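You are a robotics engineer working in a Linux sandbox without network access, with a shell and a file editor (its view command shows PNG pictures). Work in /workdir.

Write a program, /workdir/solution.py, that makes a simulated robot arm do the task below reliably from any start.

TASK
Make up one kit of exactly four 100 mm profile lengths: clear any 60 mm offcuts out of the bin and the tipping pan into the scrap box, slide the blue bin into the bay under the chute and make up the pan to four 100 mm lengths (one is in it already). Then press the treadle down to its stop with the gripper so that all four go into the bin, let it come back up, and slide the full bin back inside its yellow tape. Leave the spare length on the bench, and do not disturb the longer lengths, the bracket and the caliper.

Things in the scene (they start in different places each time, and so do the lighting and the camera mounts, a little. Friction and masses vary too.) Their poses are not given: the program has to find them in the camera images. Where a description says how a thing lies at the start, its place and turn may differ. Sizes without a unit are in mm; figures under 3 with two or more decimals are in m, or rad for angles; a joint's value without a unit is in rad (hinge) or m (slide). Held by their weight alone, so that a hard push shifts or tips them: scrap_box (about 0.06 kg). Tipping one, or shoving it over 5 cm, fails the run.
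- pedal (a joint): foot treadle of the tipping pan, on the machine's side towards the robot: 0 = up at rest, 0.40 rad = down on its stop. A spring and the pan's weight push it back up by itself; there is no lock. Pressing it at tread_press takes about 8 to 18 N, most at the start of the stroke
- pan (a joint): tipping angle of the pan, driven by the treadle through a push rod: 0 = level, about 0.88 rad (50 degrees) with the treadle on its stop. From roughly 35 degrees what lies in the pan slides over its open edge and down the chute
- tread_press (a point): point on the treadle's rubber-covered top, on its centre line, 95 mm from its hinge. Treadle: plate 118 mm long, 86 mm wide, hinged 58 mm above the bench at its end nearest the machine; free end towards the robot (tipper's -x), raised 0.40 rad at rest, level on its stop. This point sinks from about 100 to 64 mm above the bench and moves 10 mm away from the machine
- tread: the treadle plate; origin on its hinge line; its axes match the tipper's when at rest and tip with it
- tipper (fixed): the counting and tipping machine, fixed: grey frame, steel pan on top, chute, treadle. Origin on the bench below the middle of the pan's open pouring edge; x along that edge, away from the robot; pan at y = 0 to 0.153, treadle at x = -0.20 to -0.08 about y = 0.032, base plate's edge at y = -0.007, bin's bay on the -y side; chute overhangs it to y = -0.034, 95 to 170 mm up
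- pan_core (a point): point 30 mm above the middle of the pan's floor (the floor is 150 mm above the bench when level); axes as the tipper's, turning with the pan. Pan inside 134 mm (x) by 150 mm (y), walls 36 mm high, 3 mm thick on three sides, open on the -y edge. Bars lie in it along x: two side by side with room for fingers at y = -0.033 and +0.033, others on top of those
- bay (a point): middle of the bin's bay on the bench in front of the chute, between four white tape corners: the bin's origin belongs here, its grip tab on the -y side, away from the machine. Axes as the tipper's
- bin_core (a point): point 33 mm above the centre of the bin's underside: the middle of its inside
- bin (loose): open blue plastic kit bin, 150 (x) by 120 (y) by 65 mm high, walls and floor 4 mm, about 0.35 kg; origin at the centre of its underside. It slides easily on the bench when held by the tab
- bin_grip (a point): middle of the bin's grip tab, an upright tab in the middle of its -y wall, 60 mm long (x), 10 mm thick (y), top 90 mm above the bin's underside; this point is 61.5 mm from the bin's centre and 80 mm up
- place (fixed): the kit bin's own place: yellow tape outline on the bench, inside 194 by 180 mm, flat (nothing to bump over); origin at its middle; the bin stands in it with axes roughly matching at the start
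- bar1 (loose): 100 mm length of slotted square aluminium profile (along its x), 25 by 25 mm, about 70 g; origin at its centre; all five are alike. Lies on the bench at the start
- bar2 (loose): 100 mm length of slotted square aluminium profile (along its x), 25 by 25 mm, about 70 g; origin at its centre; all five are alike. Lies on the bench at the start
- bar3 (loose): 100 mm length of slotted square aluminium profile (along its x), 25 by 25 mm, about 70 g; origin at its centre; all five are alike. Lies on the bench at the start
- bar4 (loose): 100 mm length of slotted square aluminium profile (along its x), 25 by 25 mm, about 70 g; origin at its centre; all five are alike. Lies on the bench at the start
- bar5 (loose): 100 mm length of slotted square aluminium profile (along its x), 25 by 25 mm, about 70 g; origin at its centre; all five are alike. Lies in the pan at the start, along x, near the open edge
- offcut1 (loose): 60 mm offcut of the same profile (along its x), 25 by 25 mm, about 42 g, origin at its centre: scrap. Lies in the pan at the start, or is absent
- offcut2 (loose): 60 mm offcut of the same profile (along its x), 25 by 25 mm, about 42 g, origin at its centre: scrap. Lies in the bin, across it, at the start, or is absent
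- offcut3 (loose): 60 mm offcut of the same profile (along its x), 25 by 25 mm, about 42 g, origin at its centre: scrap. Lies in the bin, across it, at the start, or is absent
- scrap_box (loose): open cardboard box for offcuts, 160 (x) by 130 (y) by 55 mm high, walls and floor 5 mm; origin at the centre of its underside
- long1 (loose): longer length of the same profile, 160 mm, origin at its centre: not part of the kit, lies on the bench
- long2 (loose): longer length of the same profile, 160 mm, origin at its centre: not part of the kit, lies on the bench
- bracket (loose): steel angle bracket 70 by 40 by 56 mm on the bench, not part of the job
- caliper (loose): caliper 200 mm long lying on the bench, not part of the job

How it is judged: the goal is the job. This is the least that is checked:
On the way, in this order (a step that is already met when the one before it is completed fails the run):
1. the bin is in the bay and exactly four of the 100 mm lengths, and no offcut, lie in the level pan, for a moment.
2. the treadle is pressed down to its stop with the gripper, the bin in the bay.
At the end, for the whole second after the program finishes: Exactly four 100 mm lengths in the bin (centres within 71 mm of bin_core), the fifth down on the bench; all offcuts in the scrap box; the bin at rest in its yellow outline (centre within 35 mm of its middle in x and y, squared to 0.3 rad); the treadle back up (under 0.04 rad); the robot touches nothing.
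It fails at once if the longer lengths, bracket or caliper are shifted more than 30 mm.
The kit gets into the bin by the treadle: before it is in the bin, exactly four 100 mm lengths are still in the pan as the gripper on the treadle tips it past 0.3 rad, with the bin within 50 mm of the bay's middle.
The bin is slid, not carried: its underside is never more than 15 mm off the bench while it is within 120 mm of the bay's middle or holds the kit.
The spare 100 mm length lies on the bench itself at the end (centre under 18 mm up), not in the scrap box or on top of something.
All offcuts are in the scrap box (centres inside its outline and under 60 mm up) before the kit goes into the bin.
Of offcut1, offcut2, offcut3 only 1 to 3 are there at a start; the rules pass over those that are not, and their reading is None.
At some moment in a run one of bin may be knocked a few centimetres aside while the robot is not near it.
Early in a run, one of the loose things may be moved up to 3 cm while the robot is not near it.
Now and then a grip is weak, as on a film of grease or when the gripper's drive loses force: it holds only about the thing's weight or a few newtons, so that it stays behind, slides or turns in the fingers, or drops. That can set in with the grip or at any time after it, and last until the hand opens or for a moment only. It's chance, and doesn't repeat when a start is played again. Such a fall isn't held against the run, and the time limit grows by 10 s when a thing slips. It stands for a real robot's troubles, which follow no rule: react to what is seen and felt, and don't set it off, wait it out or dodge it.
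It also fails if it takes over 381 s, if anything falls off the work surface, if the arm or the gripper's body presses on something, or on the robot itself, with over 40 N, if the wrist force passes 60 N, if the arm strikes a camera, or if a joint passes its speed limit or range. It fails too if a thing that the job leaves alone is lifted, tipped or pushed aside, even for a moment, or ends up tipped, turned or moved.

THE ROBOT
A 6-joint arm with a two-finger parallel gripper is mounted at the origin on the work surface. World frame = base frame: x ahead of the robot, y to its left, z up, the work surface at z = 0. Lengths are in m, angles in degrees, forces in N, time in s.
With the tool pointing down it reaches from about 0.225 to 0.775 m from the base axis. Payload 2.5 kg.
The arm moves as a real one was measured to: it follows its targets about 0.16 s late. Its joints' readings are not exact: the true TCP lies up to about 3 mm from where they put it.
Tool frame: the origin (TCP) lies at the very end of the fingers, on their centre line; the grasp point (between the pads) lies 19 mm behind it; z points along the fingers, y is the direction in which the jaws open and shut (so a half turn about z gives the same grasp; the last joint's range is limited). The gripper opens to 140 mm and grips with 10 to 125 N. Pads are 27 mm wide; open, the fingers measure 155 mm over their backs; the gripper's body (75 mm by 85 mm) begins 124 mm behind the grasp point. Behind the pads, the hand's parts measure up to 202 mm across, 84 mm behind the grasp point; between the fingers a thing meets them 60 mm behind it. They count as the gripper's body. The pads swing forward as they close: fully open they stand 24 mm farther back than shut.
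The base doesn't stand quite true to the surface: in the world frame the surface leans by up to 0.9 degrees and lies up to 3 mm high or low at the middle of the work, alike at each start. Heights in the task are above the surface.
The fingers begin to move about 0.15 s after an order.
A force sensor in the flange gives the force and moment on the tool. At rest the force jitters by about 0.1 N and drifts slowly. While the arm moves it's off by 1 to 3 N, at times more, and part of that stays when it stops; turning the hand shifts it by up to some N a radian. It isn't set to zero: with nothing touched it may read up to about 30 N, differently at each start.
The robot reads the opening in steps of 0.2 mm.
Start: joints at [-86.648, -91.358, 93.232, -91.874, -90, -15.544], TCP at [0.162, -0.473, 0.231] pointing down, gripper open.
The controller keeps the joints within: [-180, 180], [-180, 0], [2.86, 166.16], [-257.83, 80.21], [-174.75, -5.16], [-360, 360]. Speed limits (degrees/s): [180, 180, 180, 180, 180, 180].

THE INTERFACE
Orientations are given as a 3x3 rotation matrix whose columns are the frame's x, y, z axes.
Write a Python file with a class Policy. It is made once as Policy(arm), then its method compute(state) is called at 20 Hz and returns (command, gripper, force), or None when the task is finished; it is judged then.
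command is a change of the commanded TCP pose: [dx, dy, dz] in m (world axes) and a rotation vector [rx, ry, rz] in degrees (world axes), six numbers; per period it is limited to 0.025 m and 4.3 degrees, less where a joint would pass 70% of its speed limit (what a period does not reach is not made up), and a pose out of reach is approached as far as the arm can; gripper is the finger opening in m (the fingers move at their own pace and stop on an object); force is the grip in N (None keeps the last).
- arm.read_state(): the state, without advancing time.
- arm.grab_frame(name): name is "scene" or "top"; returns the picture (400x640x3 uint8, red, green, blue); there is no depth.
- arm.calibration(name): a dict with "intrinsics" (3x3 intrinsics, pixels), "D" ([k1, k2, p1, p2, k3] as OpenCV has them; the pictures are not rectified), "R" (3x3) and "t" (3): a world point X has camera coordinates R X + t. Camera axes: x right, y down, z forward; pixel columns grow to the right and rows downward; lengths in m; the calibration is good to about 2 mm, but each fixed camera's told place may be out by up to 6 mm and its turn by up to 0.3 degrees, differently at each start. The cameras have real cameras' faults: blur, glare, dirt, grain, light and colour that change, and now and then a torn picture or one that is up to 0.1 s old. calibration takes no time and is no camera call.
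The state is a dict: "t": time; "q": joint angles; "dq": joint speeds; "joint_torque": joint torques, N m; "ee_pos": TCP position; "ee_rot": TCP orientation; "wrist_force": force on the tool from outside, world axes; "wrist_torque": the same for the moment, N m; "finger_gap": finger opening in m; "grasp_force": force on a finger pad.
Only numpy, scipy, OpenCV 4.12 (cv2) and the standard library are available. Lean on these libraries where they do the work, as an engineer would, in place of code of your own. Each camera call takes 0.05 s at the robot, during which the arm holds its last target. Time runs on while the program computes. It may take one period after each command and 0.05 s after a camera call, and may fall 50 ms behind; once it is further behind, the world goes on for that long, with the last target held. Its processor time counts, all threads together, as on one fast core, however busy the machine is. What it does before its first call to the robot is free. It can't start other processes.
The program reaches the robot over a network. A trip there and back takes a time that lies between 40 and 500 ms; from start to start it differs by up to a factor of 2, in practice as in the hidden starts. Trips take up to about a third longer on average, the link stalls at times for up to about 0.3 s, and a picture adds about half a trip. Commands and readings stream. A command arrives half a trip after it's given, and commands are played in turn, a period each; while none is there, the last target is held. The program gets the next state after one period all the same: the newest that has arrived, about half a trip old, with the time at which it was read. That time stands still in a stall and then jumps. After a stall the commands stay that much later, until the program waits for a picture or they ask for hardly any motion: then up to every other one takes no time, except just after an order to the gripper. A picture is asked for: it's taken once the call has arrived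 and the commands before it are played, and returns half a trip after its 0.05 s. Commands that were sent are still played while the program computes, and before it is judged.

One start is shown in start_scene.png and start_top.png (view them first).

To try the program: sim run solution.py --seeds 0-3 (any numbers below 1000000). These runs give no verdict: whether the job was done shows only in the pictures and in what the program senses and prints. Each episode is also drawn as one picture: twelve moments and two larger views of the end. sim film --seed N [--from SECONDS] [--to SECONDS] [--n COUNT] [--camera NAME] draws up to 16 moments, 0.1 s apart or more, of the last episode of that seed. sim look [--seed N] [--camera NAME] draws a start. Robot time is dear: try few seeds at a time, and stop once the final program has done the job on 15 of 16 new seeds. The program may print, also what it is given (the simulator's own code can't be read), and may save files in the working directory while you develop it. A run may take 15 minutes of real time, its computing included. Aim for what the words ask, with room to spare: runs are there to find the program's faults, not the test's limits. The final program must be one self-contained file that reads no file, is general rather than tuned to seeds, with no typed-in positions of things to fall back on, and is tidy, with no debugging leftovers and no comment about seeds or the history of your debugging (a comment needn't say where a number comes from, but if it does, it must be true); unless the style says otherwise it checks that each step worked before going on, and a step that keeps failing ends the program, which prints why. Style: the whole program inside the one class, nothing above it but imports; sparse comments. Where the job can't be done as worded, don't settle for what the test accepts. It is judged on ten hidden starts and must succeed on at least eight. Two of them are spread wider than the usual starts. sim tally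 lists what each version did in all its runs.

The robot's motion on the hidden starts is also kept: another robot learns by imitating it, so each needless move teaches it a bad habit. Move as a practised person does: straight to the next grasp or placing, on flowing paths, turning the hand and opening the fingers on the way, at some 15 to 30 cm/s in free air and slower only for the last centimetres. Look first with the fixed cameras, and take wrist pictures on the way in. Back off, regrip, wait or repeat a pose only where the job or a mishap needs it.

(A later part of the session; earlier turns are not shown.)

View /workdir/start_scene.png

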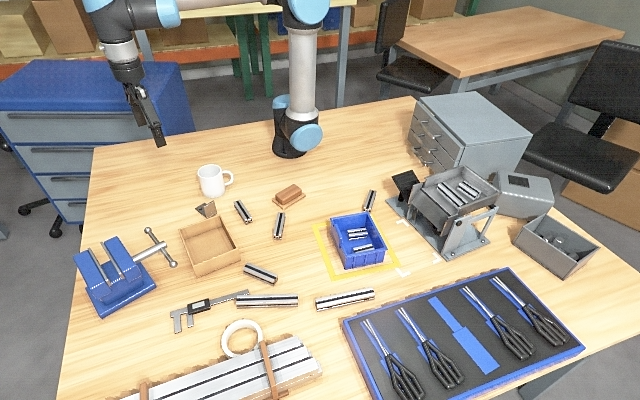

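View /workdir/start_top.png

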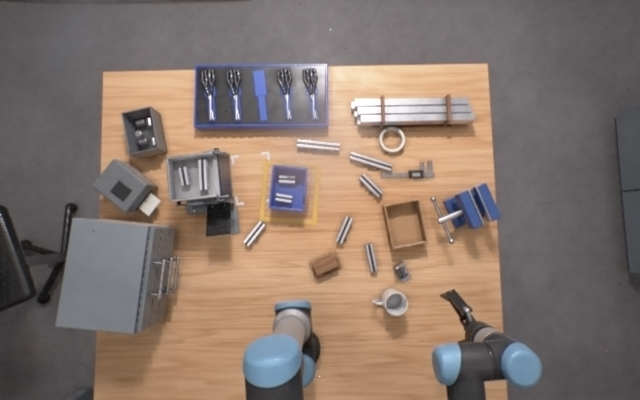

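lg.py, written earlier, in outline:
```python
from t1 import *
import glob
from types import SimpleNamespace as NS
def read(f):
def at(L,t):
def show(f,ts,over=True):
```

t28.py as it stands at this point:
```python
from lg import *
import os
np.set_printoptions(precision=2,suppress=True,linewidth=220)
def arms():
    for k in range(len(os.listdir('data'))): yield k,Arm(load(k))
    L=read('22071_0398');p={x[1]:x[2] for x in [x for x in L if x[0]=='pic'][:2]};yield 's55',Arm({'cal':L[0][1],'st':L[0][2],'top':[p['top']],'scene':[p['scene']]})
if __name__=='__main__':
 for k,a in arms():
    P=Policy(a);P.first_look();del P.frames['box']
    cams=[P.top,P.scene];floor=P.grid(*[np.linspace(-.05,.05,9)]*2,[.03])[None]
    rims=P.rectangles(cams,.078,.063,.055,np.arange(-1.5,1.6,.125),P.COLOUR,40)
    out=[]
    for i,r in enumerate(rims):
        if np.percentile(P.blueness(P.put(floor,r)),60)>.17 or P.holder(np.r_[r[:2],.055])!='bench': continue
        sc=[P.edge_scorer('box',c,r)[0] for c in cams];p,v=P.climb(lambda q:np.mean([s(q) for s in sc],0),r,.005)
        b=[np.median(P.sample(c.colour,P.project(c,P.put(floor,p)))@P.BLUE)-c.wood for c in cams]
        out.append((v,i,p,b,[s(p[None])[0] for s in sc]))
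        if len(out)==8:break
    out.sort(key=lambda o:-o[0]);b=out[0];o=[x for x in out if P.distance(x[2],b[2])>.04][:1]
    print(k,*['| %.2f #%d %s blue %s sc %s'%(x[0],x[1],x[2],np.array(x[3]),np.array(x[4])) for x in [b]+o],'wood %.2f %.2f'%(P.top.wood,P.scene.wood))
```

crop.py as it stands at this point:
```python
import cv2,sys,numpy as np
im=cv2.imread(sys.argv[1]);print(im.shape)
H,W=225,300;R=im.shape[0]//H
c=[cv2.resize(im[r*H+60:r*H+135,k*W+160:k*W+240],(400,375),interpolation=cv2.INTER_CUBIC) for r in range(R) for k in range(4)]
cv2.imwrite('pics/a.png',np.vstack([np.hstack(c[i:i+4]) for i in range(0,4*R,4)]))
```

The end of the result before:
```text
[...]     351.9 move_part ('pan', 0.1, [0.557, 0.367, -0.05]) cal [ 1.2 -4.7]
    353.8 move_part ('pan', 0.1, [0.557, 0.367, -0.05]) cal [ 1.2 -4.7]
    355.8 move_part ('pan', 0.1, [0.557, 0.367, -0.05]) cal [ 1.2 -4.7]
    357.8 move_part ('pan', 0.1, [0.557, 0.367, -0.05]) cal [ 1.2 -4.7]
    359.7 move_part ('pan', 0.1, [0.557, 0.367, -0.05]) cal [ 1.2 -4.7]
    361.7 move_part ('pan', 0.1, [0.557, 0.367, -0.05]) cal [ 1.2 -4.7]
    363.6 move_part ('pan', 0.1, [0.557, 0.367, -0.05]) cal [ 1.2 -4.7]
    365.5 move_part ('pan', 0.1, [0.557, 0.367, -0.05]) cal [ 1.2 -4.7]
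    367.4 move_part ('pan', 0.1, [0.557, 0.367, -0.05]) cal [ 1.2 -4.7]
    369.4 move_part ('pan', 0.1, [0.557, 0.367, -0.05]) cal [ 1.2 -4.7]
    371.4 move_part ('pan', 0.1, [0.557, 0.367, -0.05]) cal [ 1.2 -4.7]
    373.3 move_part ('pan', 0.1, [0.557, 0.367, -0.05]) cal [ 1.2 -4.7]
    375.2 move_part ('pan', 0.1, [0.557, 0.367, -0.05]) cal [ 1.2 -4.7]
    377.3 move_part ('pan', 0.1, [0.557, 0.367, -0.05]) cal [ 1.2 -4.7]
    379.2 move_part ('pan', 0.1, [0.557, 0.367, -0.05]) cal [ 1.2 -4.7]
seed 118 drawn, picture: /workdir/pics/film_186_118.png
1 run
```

```bash
cd /workdir && export OPENBLAS_NUM_THREADS=1 && cat > t42.py <<'EOF'
from lg import *
import pickle
np.set_printoptions(precision=3,suppress=True)
f=glob.glob('log/run_*26619_9969.pkl')[0];h=open(f,'rb');L=[]
while 1:
    x=pickle.load(h)
    if x[0]=='pic': x=(x[0],x[1],cv2.imread(x[2]),x[3])
    L.append(x)
    if x[0]=='st' and x[1]['t']>48: break
pickle.dump(L,open('l118.pkl','wb'))
ims=[]
for t in (0,10,26.5,40):
    P,pics=at(L,t);T=P.frames['tipper'];print(P.state['t'],[(P.relative(T,p.pose),p.z,p.covered,p.usual,round(float(P.scene_score(p.pose,p.z,p.length,.004)),2),[round(float(v),3) for v in P.trace_slot(p.pose,p.z)[1:]]) for p in P.parts if p.where=='pan'])
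    for n,c in P.cams.items():
        u,v=P.project(c,P.put([0,.07,.17],T)).astype(int)
        ims.append(cv2.resize(pics[n][v-40:v+40,u-50:u+50],None,fx=5,fy=5,interpolation=cv2.INTER_CUBIC));ims.append(draw(P,c,pics[n],5)[5*v-200:5*v+200,5*u-250:5*u+250])
cv2.imwrite('pics/a.png',grid(ims,4))
EOF
python3 t42.py
```

View /workdir/pics/a.png

```text
0.6 [(array([0.005, 0.118, 0.053]), 0.175, False, 1.5, 0.34, [0.06, 0.396]), (array([-0.005,  0.045,  0.067]), 0.175, False, 1.5, 0.5, [0.1, 0.39])]
10.0417 [(array([0.005, 0.118, 0.054]), 0.175, False, None, 0.34, [0.06, 0.418]), (array([-0.005,  0.045,  0.067]), 0.175, False, 1.5, 0.51, [0.1, 0.421])]
26.9083 [(array([-0.004,  0.045,  0.06 ]), 0.175, False, 1.5, 0.49, [0.1, 0.425])]
40.35 [(array([-0.004,  0.045,  0.06 ]), 0.175, True, 1.5, 0.36, [0.1, 0.424]), (array([0.   , 0.108, 0.02 ]), 0.175, False, None, 0.31, [0.104, 0.388])]
```

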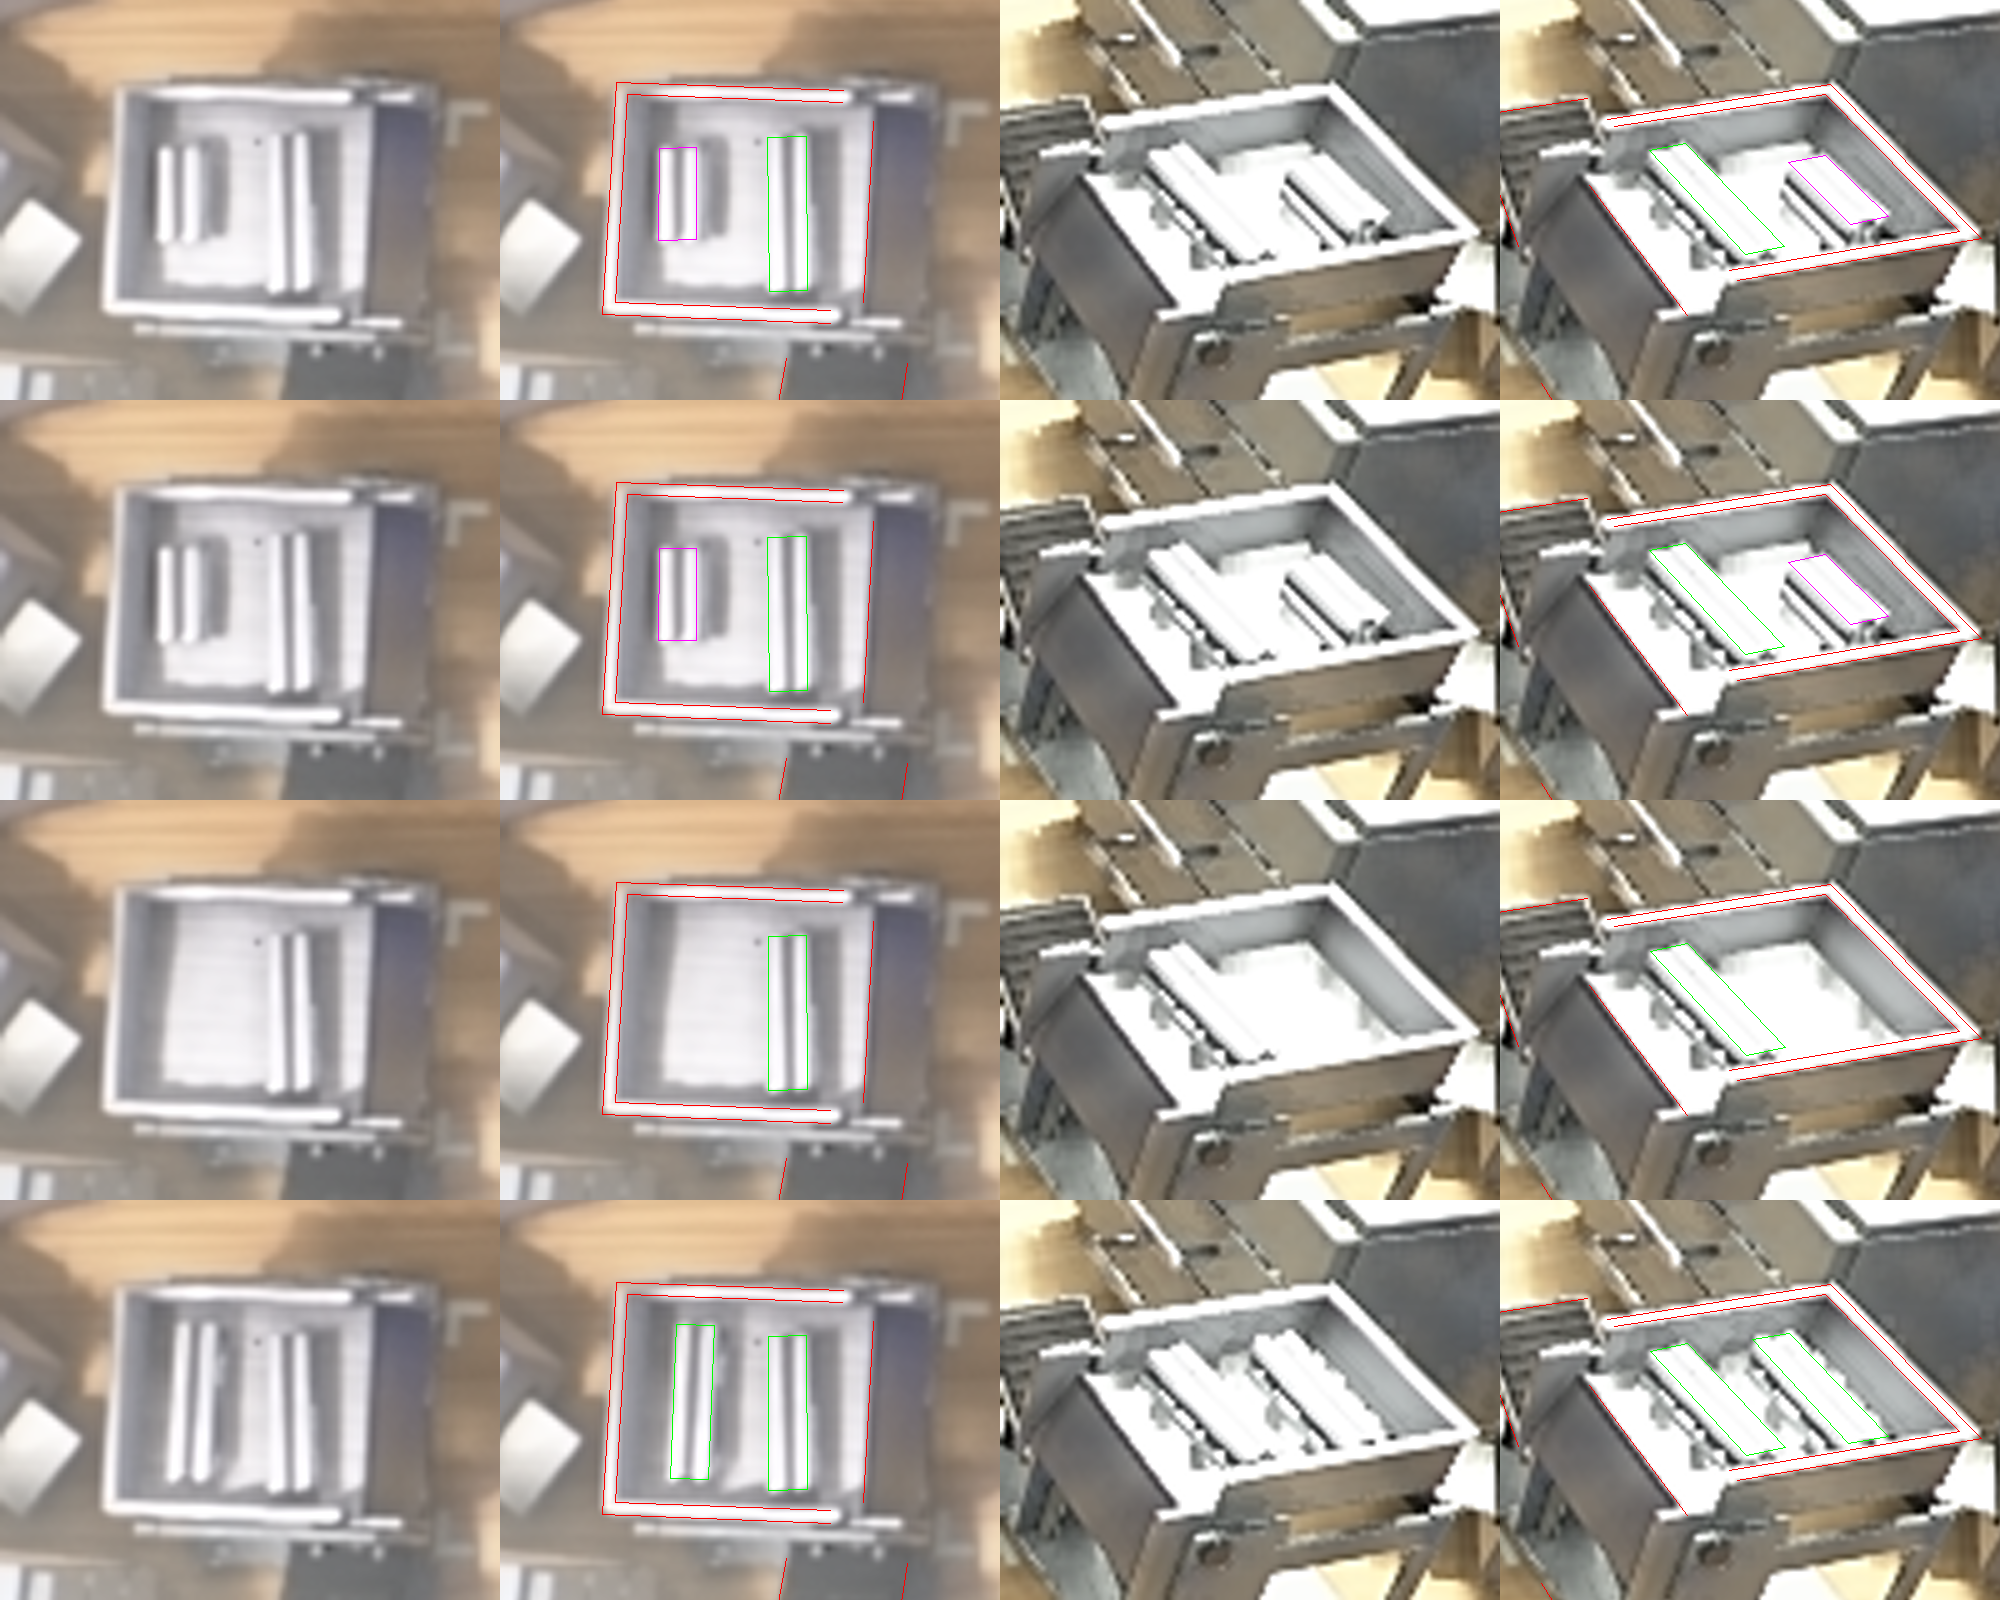

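```bash
cd /workdir && export OPENBLAS_NUM_THREADS=1 && cat > t43.py <<'EOF'
from t28 import *
import pickle
def info(P,p):
    st=np.linspace(-.35,.35,7)*p.length
    g=P.sample(P.scene.grey,P.project(P.scene,P.put(P.grid(st,[-.008,-.004,0,.004,.008],[p.z]),p.pose)[None])).reshape(7,5)
    ol,l,r,orr=P.stripes(P.top,p.pose[None],p.z,st,[-.017,-.008,.008,.017])[0].mean(0);_,ln,c=P.trace_slot(p.pose,p.z)
    return np.median(g.min(1)),P.scene_score(p.pose,p.z,p.length,.003),'%s %.2f'%(p.where,p.length),P.relative(P.frames['tipper'],p.pose),'plain',p.plain,'contrast %.2f stands %.2f lop %.2f mis %.0f'%(c,min(l-ol,r-orr),abs(l-r),1e3*(ln-p.length))
L=pickle.load(open('l118.pkl','rb'))
for t in (0,5,10,11,22,26.5,28,40):
    P,pics=at(L,t)
    for p in P.slot_candidates():
        if p.where=='pan': i=info(P,p);print(t,'%.2f %.2f'%i[:2],*i[2:])
for k,a in arms():
    P=Policy(a);P.first_look()
    for p in P.slot_candidates():
        i=info(P,p);real=any(P.distance(p.pose,q.pose)<.006 for q in P.parts)
        if i[0]>5.2 or real and i[1]<1.2 and p.where!='bin' or not real and p.where=='pan': print(k,real,'%.2f %.2f'%i[:2],*i[2:])
EOF
python3 t43.py
```

```text
0 5.57 0.50 pan 0.10 [-0.01  0.05  0.07] plain True contrast 0.39 stands 0.08 lop 0.01 mis 0
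0 5.56 0.34 pan 0.06 [0.   0.12 0.05] plain True contrast 0.40 stands 0.27 lop 0.01 mis 0
0 5.56 0.34 pan 0.06 [0.   0.12 0.06] plain True contrast 0.39 stands 0.28 lop 0.01 mis 0
10 5.57 0.34 pan 0.06 [0.   0.12 0.05] plain True contrast 0.42 stands 0.29 lop 0.01 mis 0
10 5.56 0.51 pan 0.10 [-0.    0.05  0.06] plain False contrast 0.42 stands 0.08 lop 0.01 mis 0
10 5.57 0.34 pan 0.06 [0.   0.12 0.06] plain True contrast 0.41 stands 0.29 lop 0.01 mis 0
11 5.56 0.34 pan 0.06 [0.   0.12 0.05] plain True contrast 0.43 stands 0.30 lop 0.01 mis 0
11 5.56 0.51 pan 0.10 [-0.    0.05  0.06] plain True contrast 0.43 stands 0.09 lop 0.01 mis 0
11 5.57 0.34 pan 0.06 [0.   0.12 0.06] plain True contrast 0.42 stands 0.30 lop 0.01 mis 0
22 5.57 0.34 pan 0.10 [-0.    0.05  0.07] plain False contrast 0.40 stands 0.07 lop 0.01 mis 0
26.5 5.56 0.48 pan 0.10 [-0.01  0.05  0.06] plain False contrast 0.42 stands 0.08 lop 0.01 mis 0
28 5.57 0.32 pan 0.10 [-0.01  0.05  0.06] plain False contrast 0.43 stands 0.08 lop 0.01 mis 0
40 5.57 0.31 pan 0.10 [0.   0.11 0.02] plain True contrast 0.39 stands 0.43 lop 0.01 mis 4
40 5.57 0.36 pan 0.10 [-0.    0.05  0.06] plain True contrast 0.42 stands 0.09 lop 0.01 mis 0
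0 True 5.21 1.72 pan 0.06 [0.   0.11 0.07] plain True contrast 0.65 stands 0.61 lop 0.00 mis 0
0 True 5.22 1.72 pan 0.06 [0.   0.11 3.22] plain True contrast 0.66 stands 0.61 lop 0.00 mis 0
1 True 5.37 1.65 bench 0.10 [-0.15 -0.12  2.11] plain True contrast 0.47 stands 0.12 lop 0.01 mis 6
4 True 5.42 1.57 bench 0.10 [-0.17 -0.45  0.21] plain True contrast 0.65 stands 0.32 lop 0.02 mis 0
6 True 5.33 1.64 bench 0.10 [-0.1  -0.44  1.62] plain True contrast 0.57 stands 0.14 lop 0.01 mis 0
9 True 5.22 1.70 pan 0.10 [0.   0.07 0.09] plain False contrast 0.61 stands 0.09 lop 0.01 mis 0
10 True 5.21 1.65 bench 0.10 [-0.06 -0.17  2.44] plain True contrast 0.59 stands 0.19 lop 0.02 mis 2
10 True 5.44 1.46 bench 0.10 [-0.04 -0.12  2.49] plain True contrast 0.58 stands 0.19 lop 0.03 mis 0
10 True 5.28 1.70 bench 0.16 [ 0.24 -0.2   1.6 ] plain True contrast 0.49 stands 0.29 lop 0.00 mis 0
14 True 5.23 1.65 pan 0.10 [-0.    0.08  2.66] plain True contrast 0.72 stands 0.38 lop 0.02 mis 0
31 True 5.20 1.73 bench 0.10 [-0.11 -0.17  1.15] plain True contrast 0.60 stands 0.52 lop 0.00 mis 4
31 True 5.52 0.98 bin 0.06 [ 0.06 -0.26  1.57] plain True contrast 0.60 stands 0.58 lop 0.01 mis 4
31 True 5.48 1.17 bench 0.16 [ 0.22 -0.28  1.57] plain True contrast 0.49 stands 0.31 lop 0.01 mis 2
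33 True 5.39 1.60 bench 0.10 [-0.19 -0.52  0.55] plain True contrast 0.61 stands 0.38 lop 0.03 mis 4
33 True 5.38 1.54 bench 0.10 [ 0.08 -0.45  1.33] plain True contrast 0.51 stands 0.47 lop 0.01 mis 2
41 True 5.57 0.34 bench 0.10 [-0.18 -0.1   0.8 ] plain True contrast 0.62 stands 0.15 lop 0.02 mis 0
41 True 5.51 1.14 bin 0.06 [-0.07 -0.21  1.76] plain True contrast 0.45 stands 0.76 lop 0.25 mis 4
42 True 5.20 1.65 bin 0.06 [ 0.01 -0.29  1.38] plain True contrast 0.63 stands 0.79 lop 0.01 mis 2
42 True 5.29 1.59 bin 0.06 [ 0.09 -0.3   1.36] plain True contrast 0.60 stands 0.53 lop 0.05 mis 4
49 True 5.34 1.64 pan 0.06 [0.02 0.11 3.05] plain True contrast 0.69 stands 0.78 lop 0.01 mis -2
49 True 5.32 1.65 pan 0.10 [0.   0.04 0.04] plain True contrast 0.65 stands 0.23 lop 0.02 mis 0
49 True 5.02 1.00 bench 0.10 [ 0.02 -0.36  0.07] plain True contrast 0.66 stands 0.27 lop 0.01 mis 0
52 True 5.39 1.68 bench 0.10 [-0.18 -0.44  1.88] plain True contrast 0.57 stands 0.23 lop 0.01 mis 0
53 True 5.45 1.42 bench 0.10 [-0.06 -0.06  0.05] plain True contrast 0.55 stands 0.49 lop 0.00 mis 0
53 True 5.45 1.53 bin 0.06 [ 0.11 -0.21  1.86] plain True contrast 0.52 stands 0.54 lop 0.00 mis 4
53 True 5.36 1.62 bench 0.10 [-0.07 -0.22  1.59] plain True contrast 0.48 stands 0.35 lop 0.03 mis 2
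54 True 5.47 1.41 pan 0.10 [-0.01  0.04 -0.01] plain True contrast 0.69 stands 0.40 lop 0.04 mis 0
54 True 5.38 1.64 pan 0.06 [-0.02  0.11  3.09] plain True contrast 0.75 stands 0.57 lop 0.01 mis 0
54 True 5.31 1.63 bench 0.10 [-0.01 -0.16  0.14] plain True contrast 0.62 stands 0.29 lop 0.02 mis -2
55 True 5.23 1.62 bin 0.06 [ 0.01 -0.27  1.49] plain True contrast 0.51 stands 0.39 lop 0.00 mis 6
56 True 5.27 1.72 bench 0.10 [ 0.1  -0.5   1.44] plain True contrast 0.58 stands 0.45 lop 0.00 mis 0
60 True 5.46 1.36 bench 0.10 [-0.21 -0.52  0.37] plain True contrast 0.66 stands 0.30 lop 0.00 mis 2
60 True 5.23 1.97 bench 0.10 [-0.16 -0.38  1.81] plain True contrast 0.60 stands 0.26 lop 0.01 mis 0
63 True 5.38 1.60 bench 0.10 [-0.05 -0.14  0.28] plain True contrast 0.56 stands 0.13 lop 0.01 mis -4
64 True 5.37 1.49 bench 0.10 [-0.1  -0.48  3.07] plain True contrast 0.68 stands 0.56 lop 0.01 mis 4
64 True 5.58 0.07 bench 0.10 [ 0.04 -0.46  2.97] plain True contrast 0.64 stands 0.46 lop 0.00 mis 4
64 True 5.35 1.59 bench 0.16 [ 0.19 -0.5   1.13] plain True contrast 0.57 stands 0.47 lop 0.01 mis 2
65 True 5.30 1.73 bench 0.16 [ 0.15 -0.16  1.78] plain True contrast 0.53 stands 0.15 lop 0.00 mis 0
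70 True 5.38 1.63 bench 0.10 [-0.04 -0.53  0.41] plain True contrast 0.56 stands 0.33 lop 0.00 mis 0
70 True 5.23 1.64 bench 0.10 [ 0.05 -0.44  0.59] plain True contrast 0.55 stands 0.40 lop 0.02 mis 4
70 True 5.26 1.55 bench 0.16 [ 0.15 -0.51  1.22] plain True contrast 0.48 stands 0.45 lop 0.00 mis 0
71 True 5.36 1.64 pan 0.10 [0.01 0.06 2.73] plain True contrast 0.69 stands 0.47 lop 0.02 mis 0
72 True 5.46 1.32 bench 0.10 [-0.05 -0.57  0.35] plain True contrast 0.63 stands 0.38 lop 0.00 mis 0
72 True 5.36 1.60 bench 0.10 [-0.1  -0.51  0.24] plain True contrast 0.61 stands 0.33 lop 0.00 mis 0
72 True 5.43 1.53 bench 0.10 [-0.21 -0.44  0.84] plain True contrast 0.58 stands 0.17 lop 0.00 mis 0
76 True 5.25 1.65 bench 0.10 [-0.08 -0.4   0.29] plain True contrast 0.62 stands 0.46 lop 0.00 mis 0
79 True 5.29 1.63 bench 0.10 [-0.   -0.44  2.11] plain True contrast 0.39 stands 0.23 lop 0.02 mis 0
79 True 5.29 1.64 bench 0.10 [-0.14 -0.5   0.41] plain True contrast 0.29 stands 0.16 lop 0.01 mis 0
79 True 5.25 1.75 bench 0.10 [-0.1  -0.37  1.1 ] plain True contrast 0.27 stands 0.08 lop 0.01 mis 0
98 True 5.23 1.76 pan 0.10 [0.   0.05 0.58] plain True contrast 0.73 stands 0.27 lop 0.01 mis 0
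98 True 5.50 0.42 bin 0.06 [ 0.04 -0.15  1.35] plain True contrast 0.56 stands 0.44 lop 0.02 mis 4
98 True 5.26 1.70 bench 0.16 [ 0.14 -0.19  1.71] plain True contrast 0.53 stands 0.53 lop 0.03 mis 0
s55 True 5.45 1.42 bench 0.10 [-0.06 -0.06  0.05] plain True contrast 0.55 stands 0.49 lop 0.00 mis 0
s55 True 5.45 1.53 bin 0.06 [ 0.11 -0.21  1.86] plain True contrast 0.52 stands 0.54 lop 0.00 mis 4
s55 True 5.36 1.62 bench 0.10 [-0.07 -0.22  1.59] plain True contrast 0.48 stands 0.35 lop 0.03 mis 2
```

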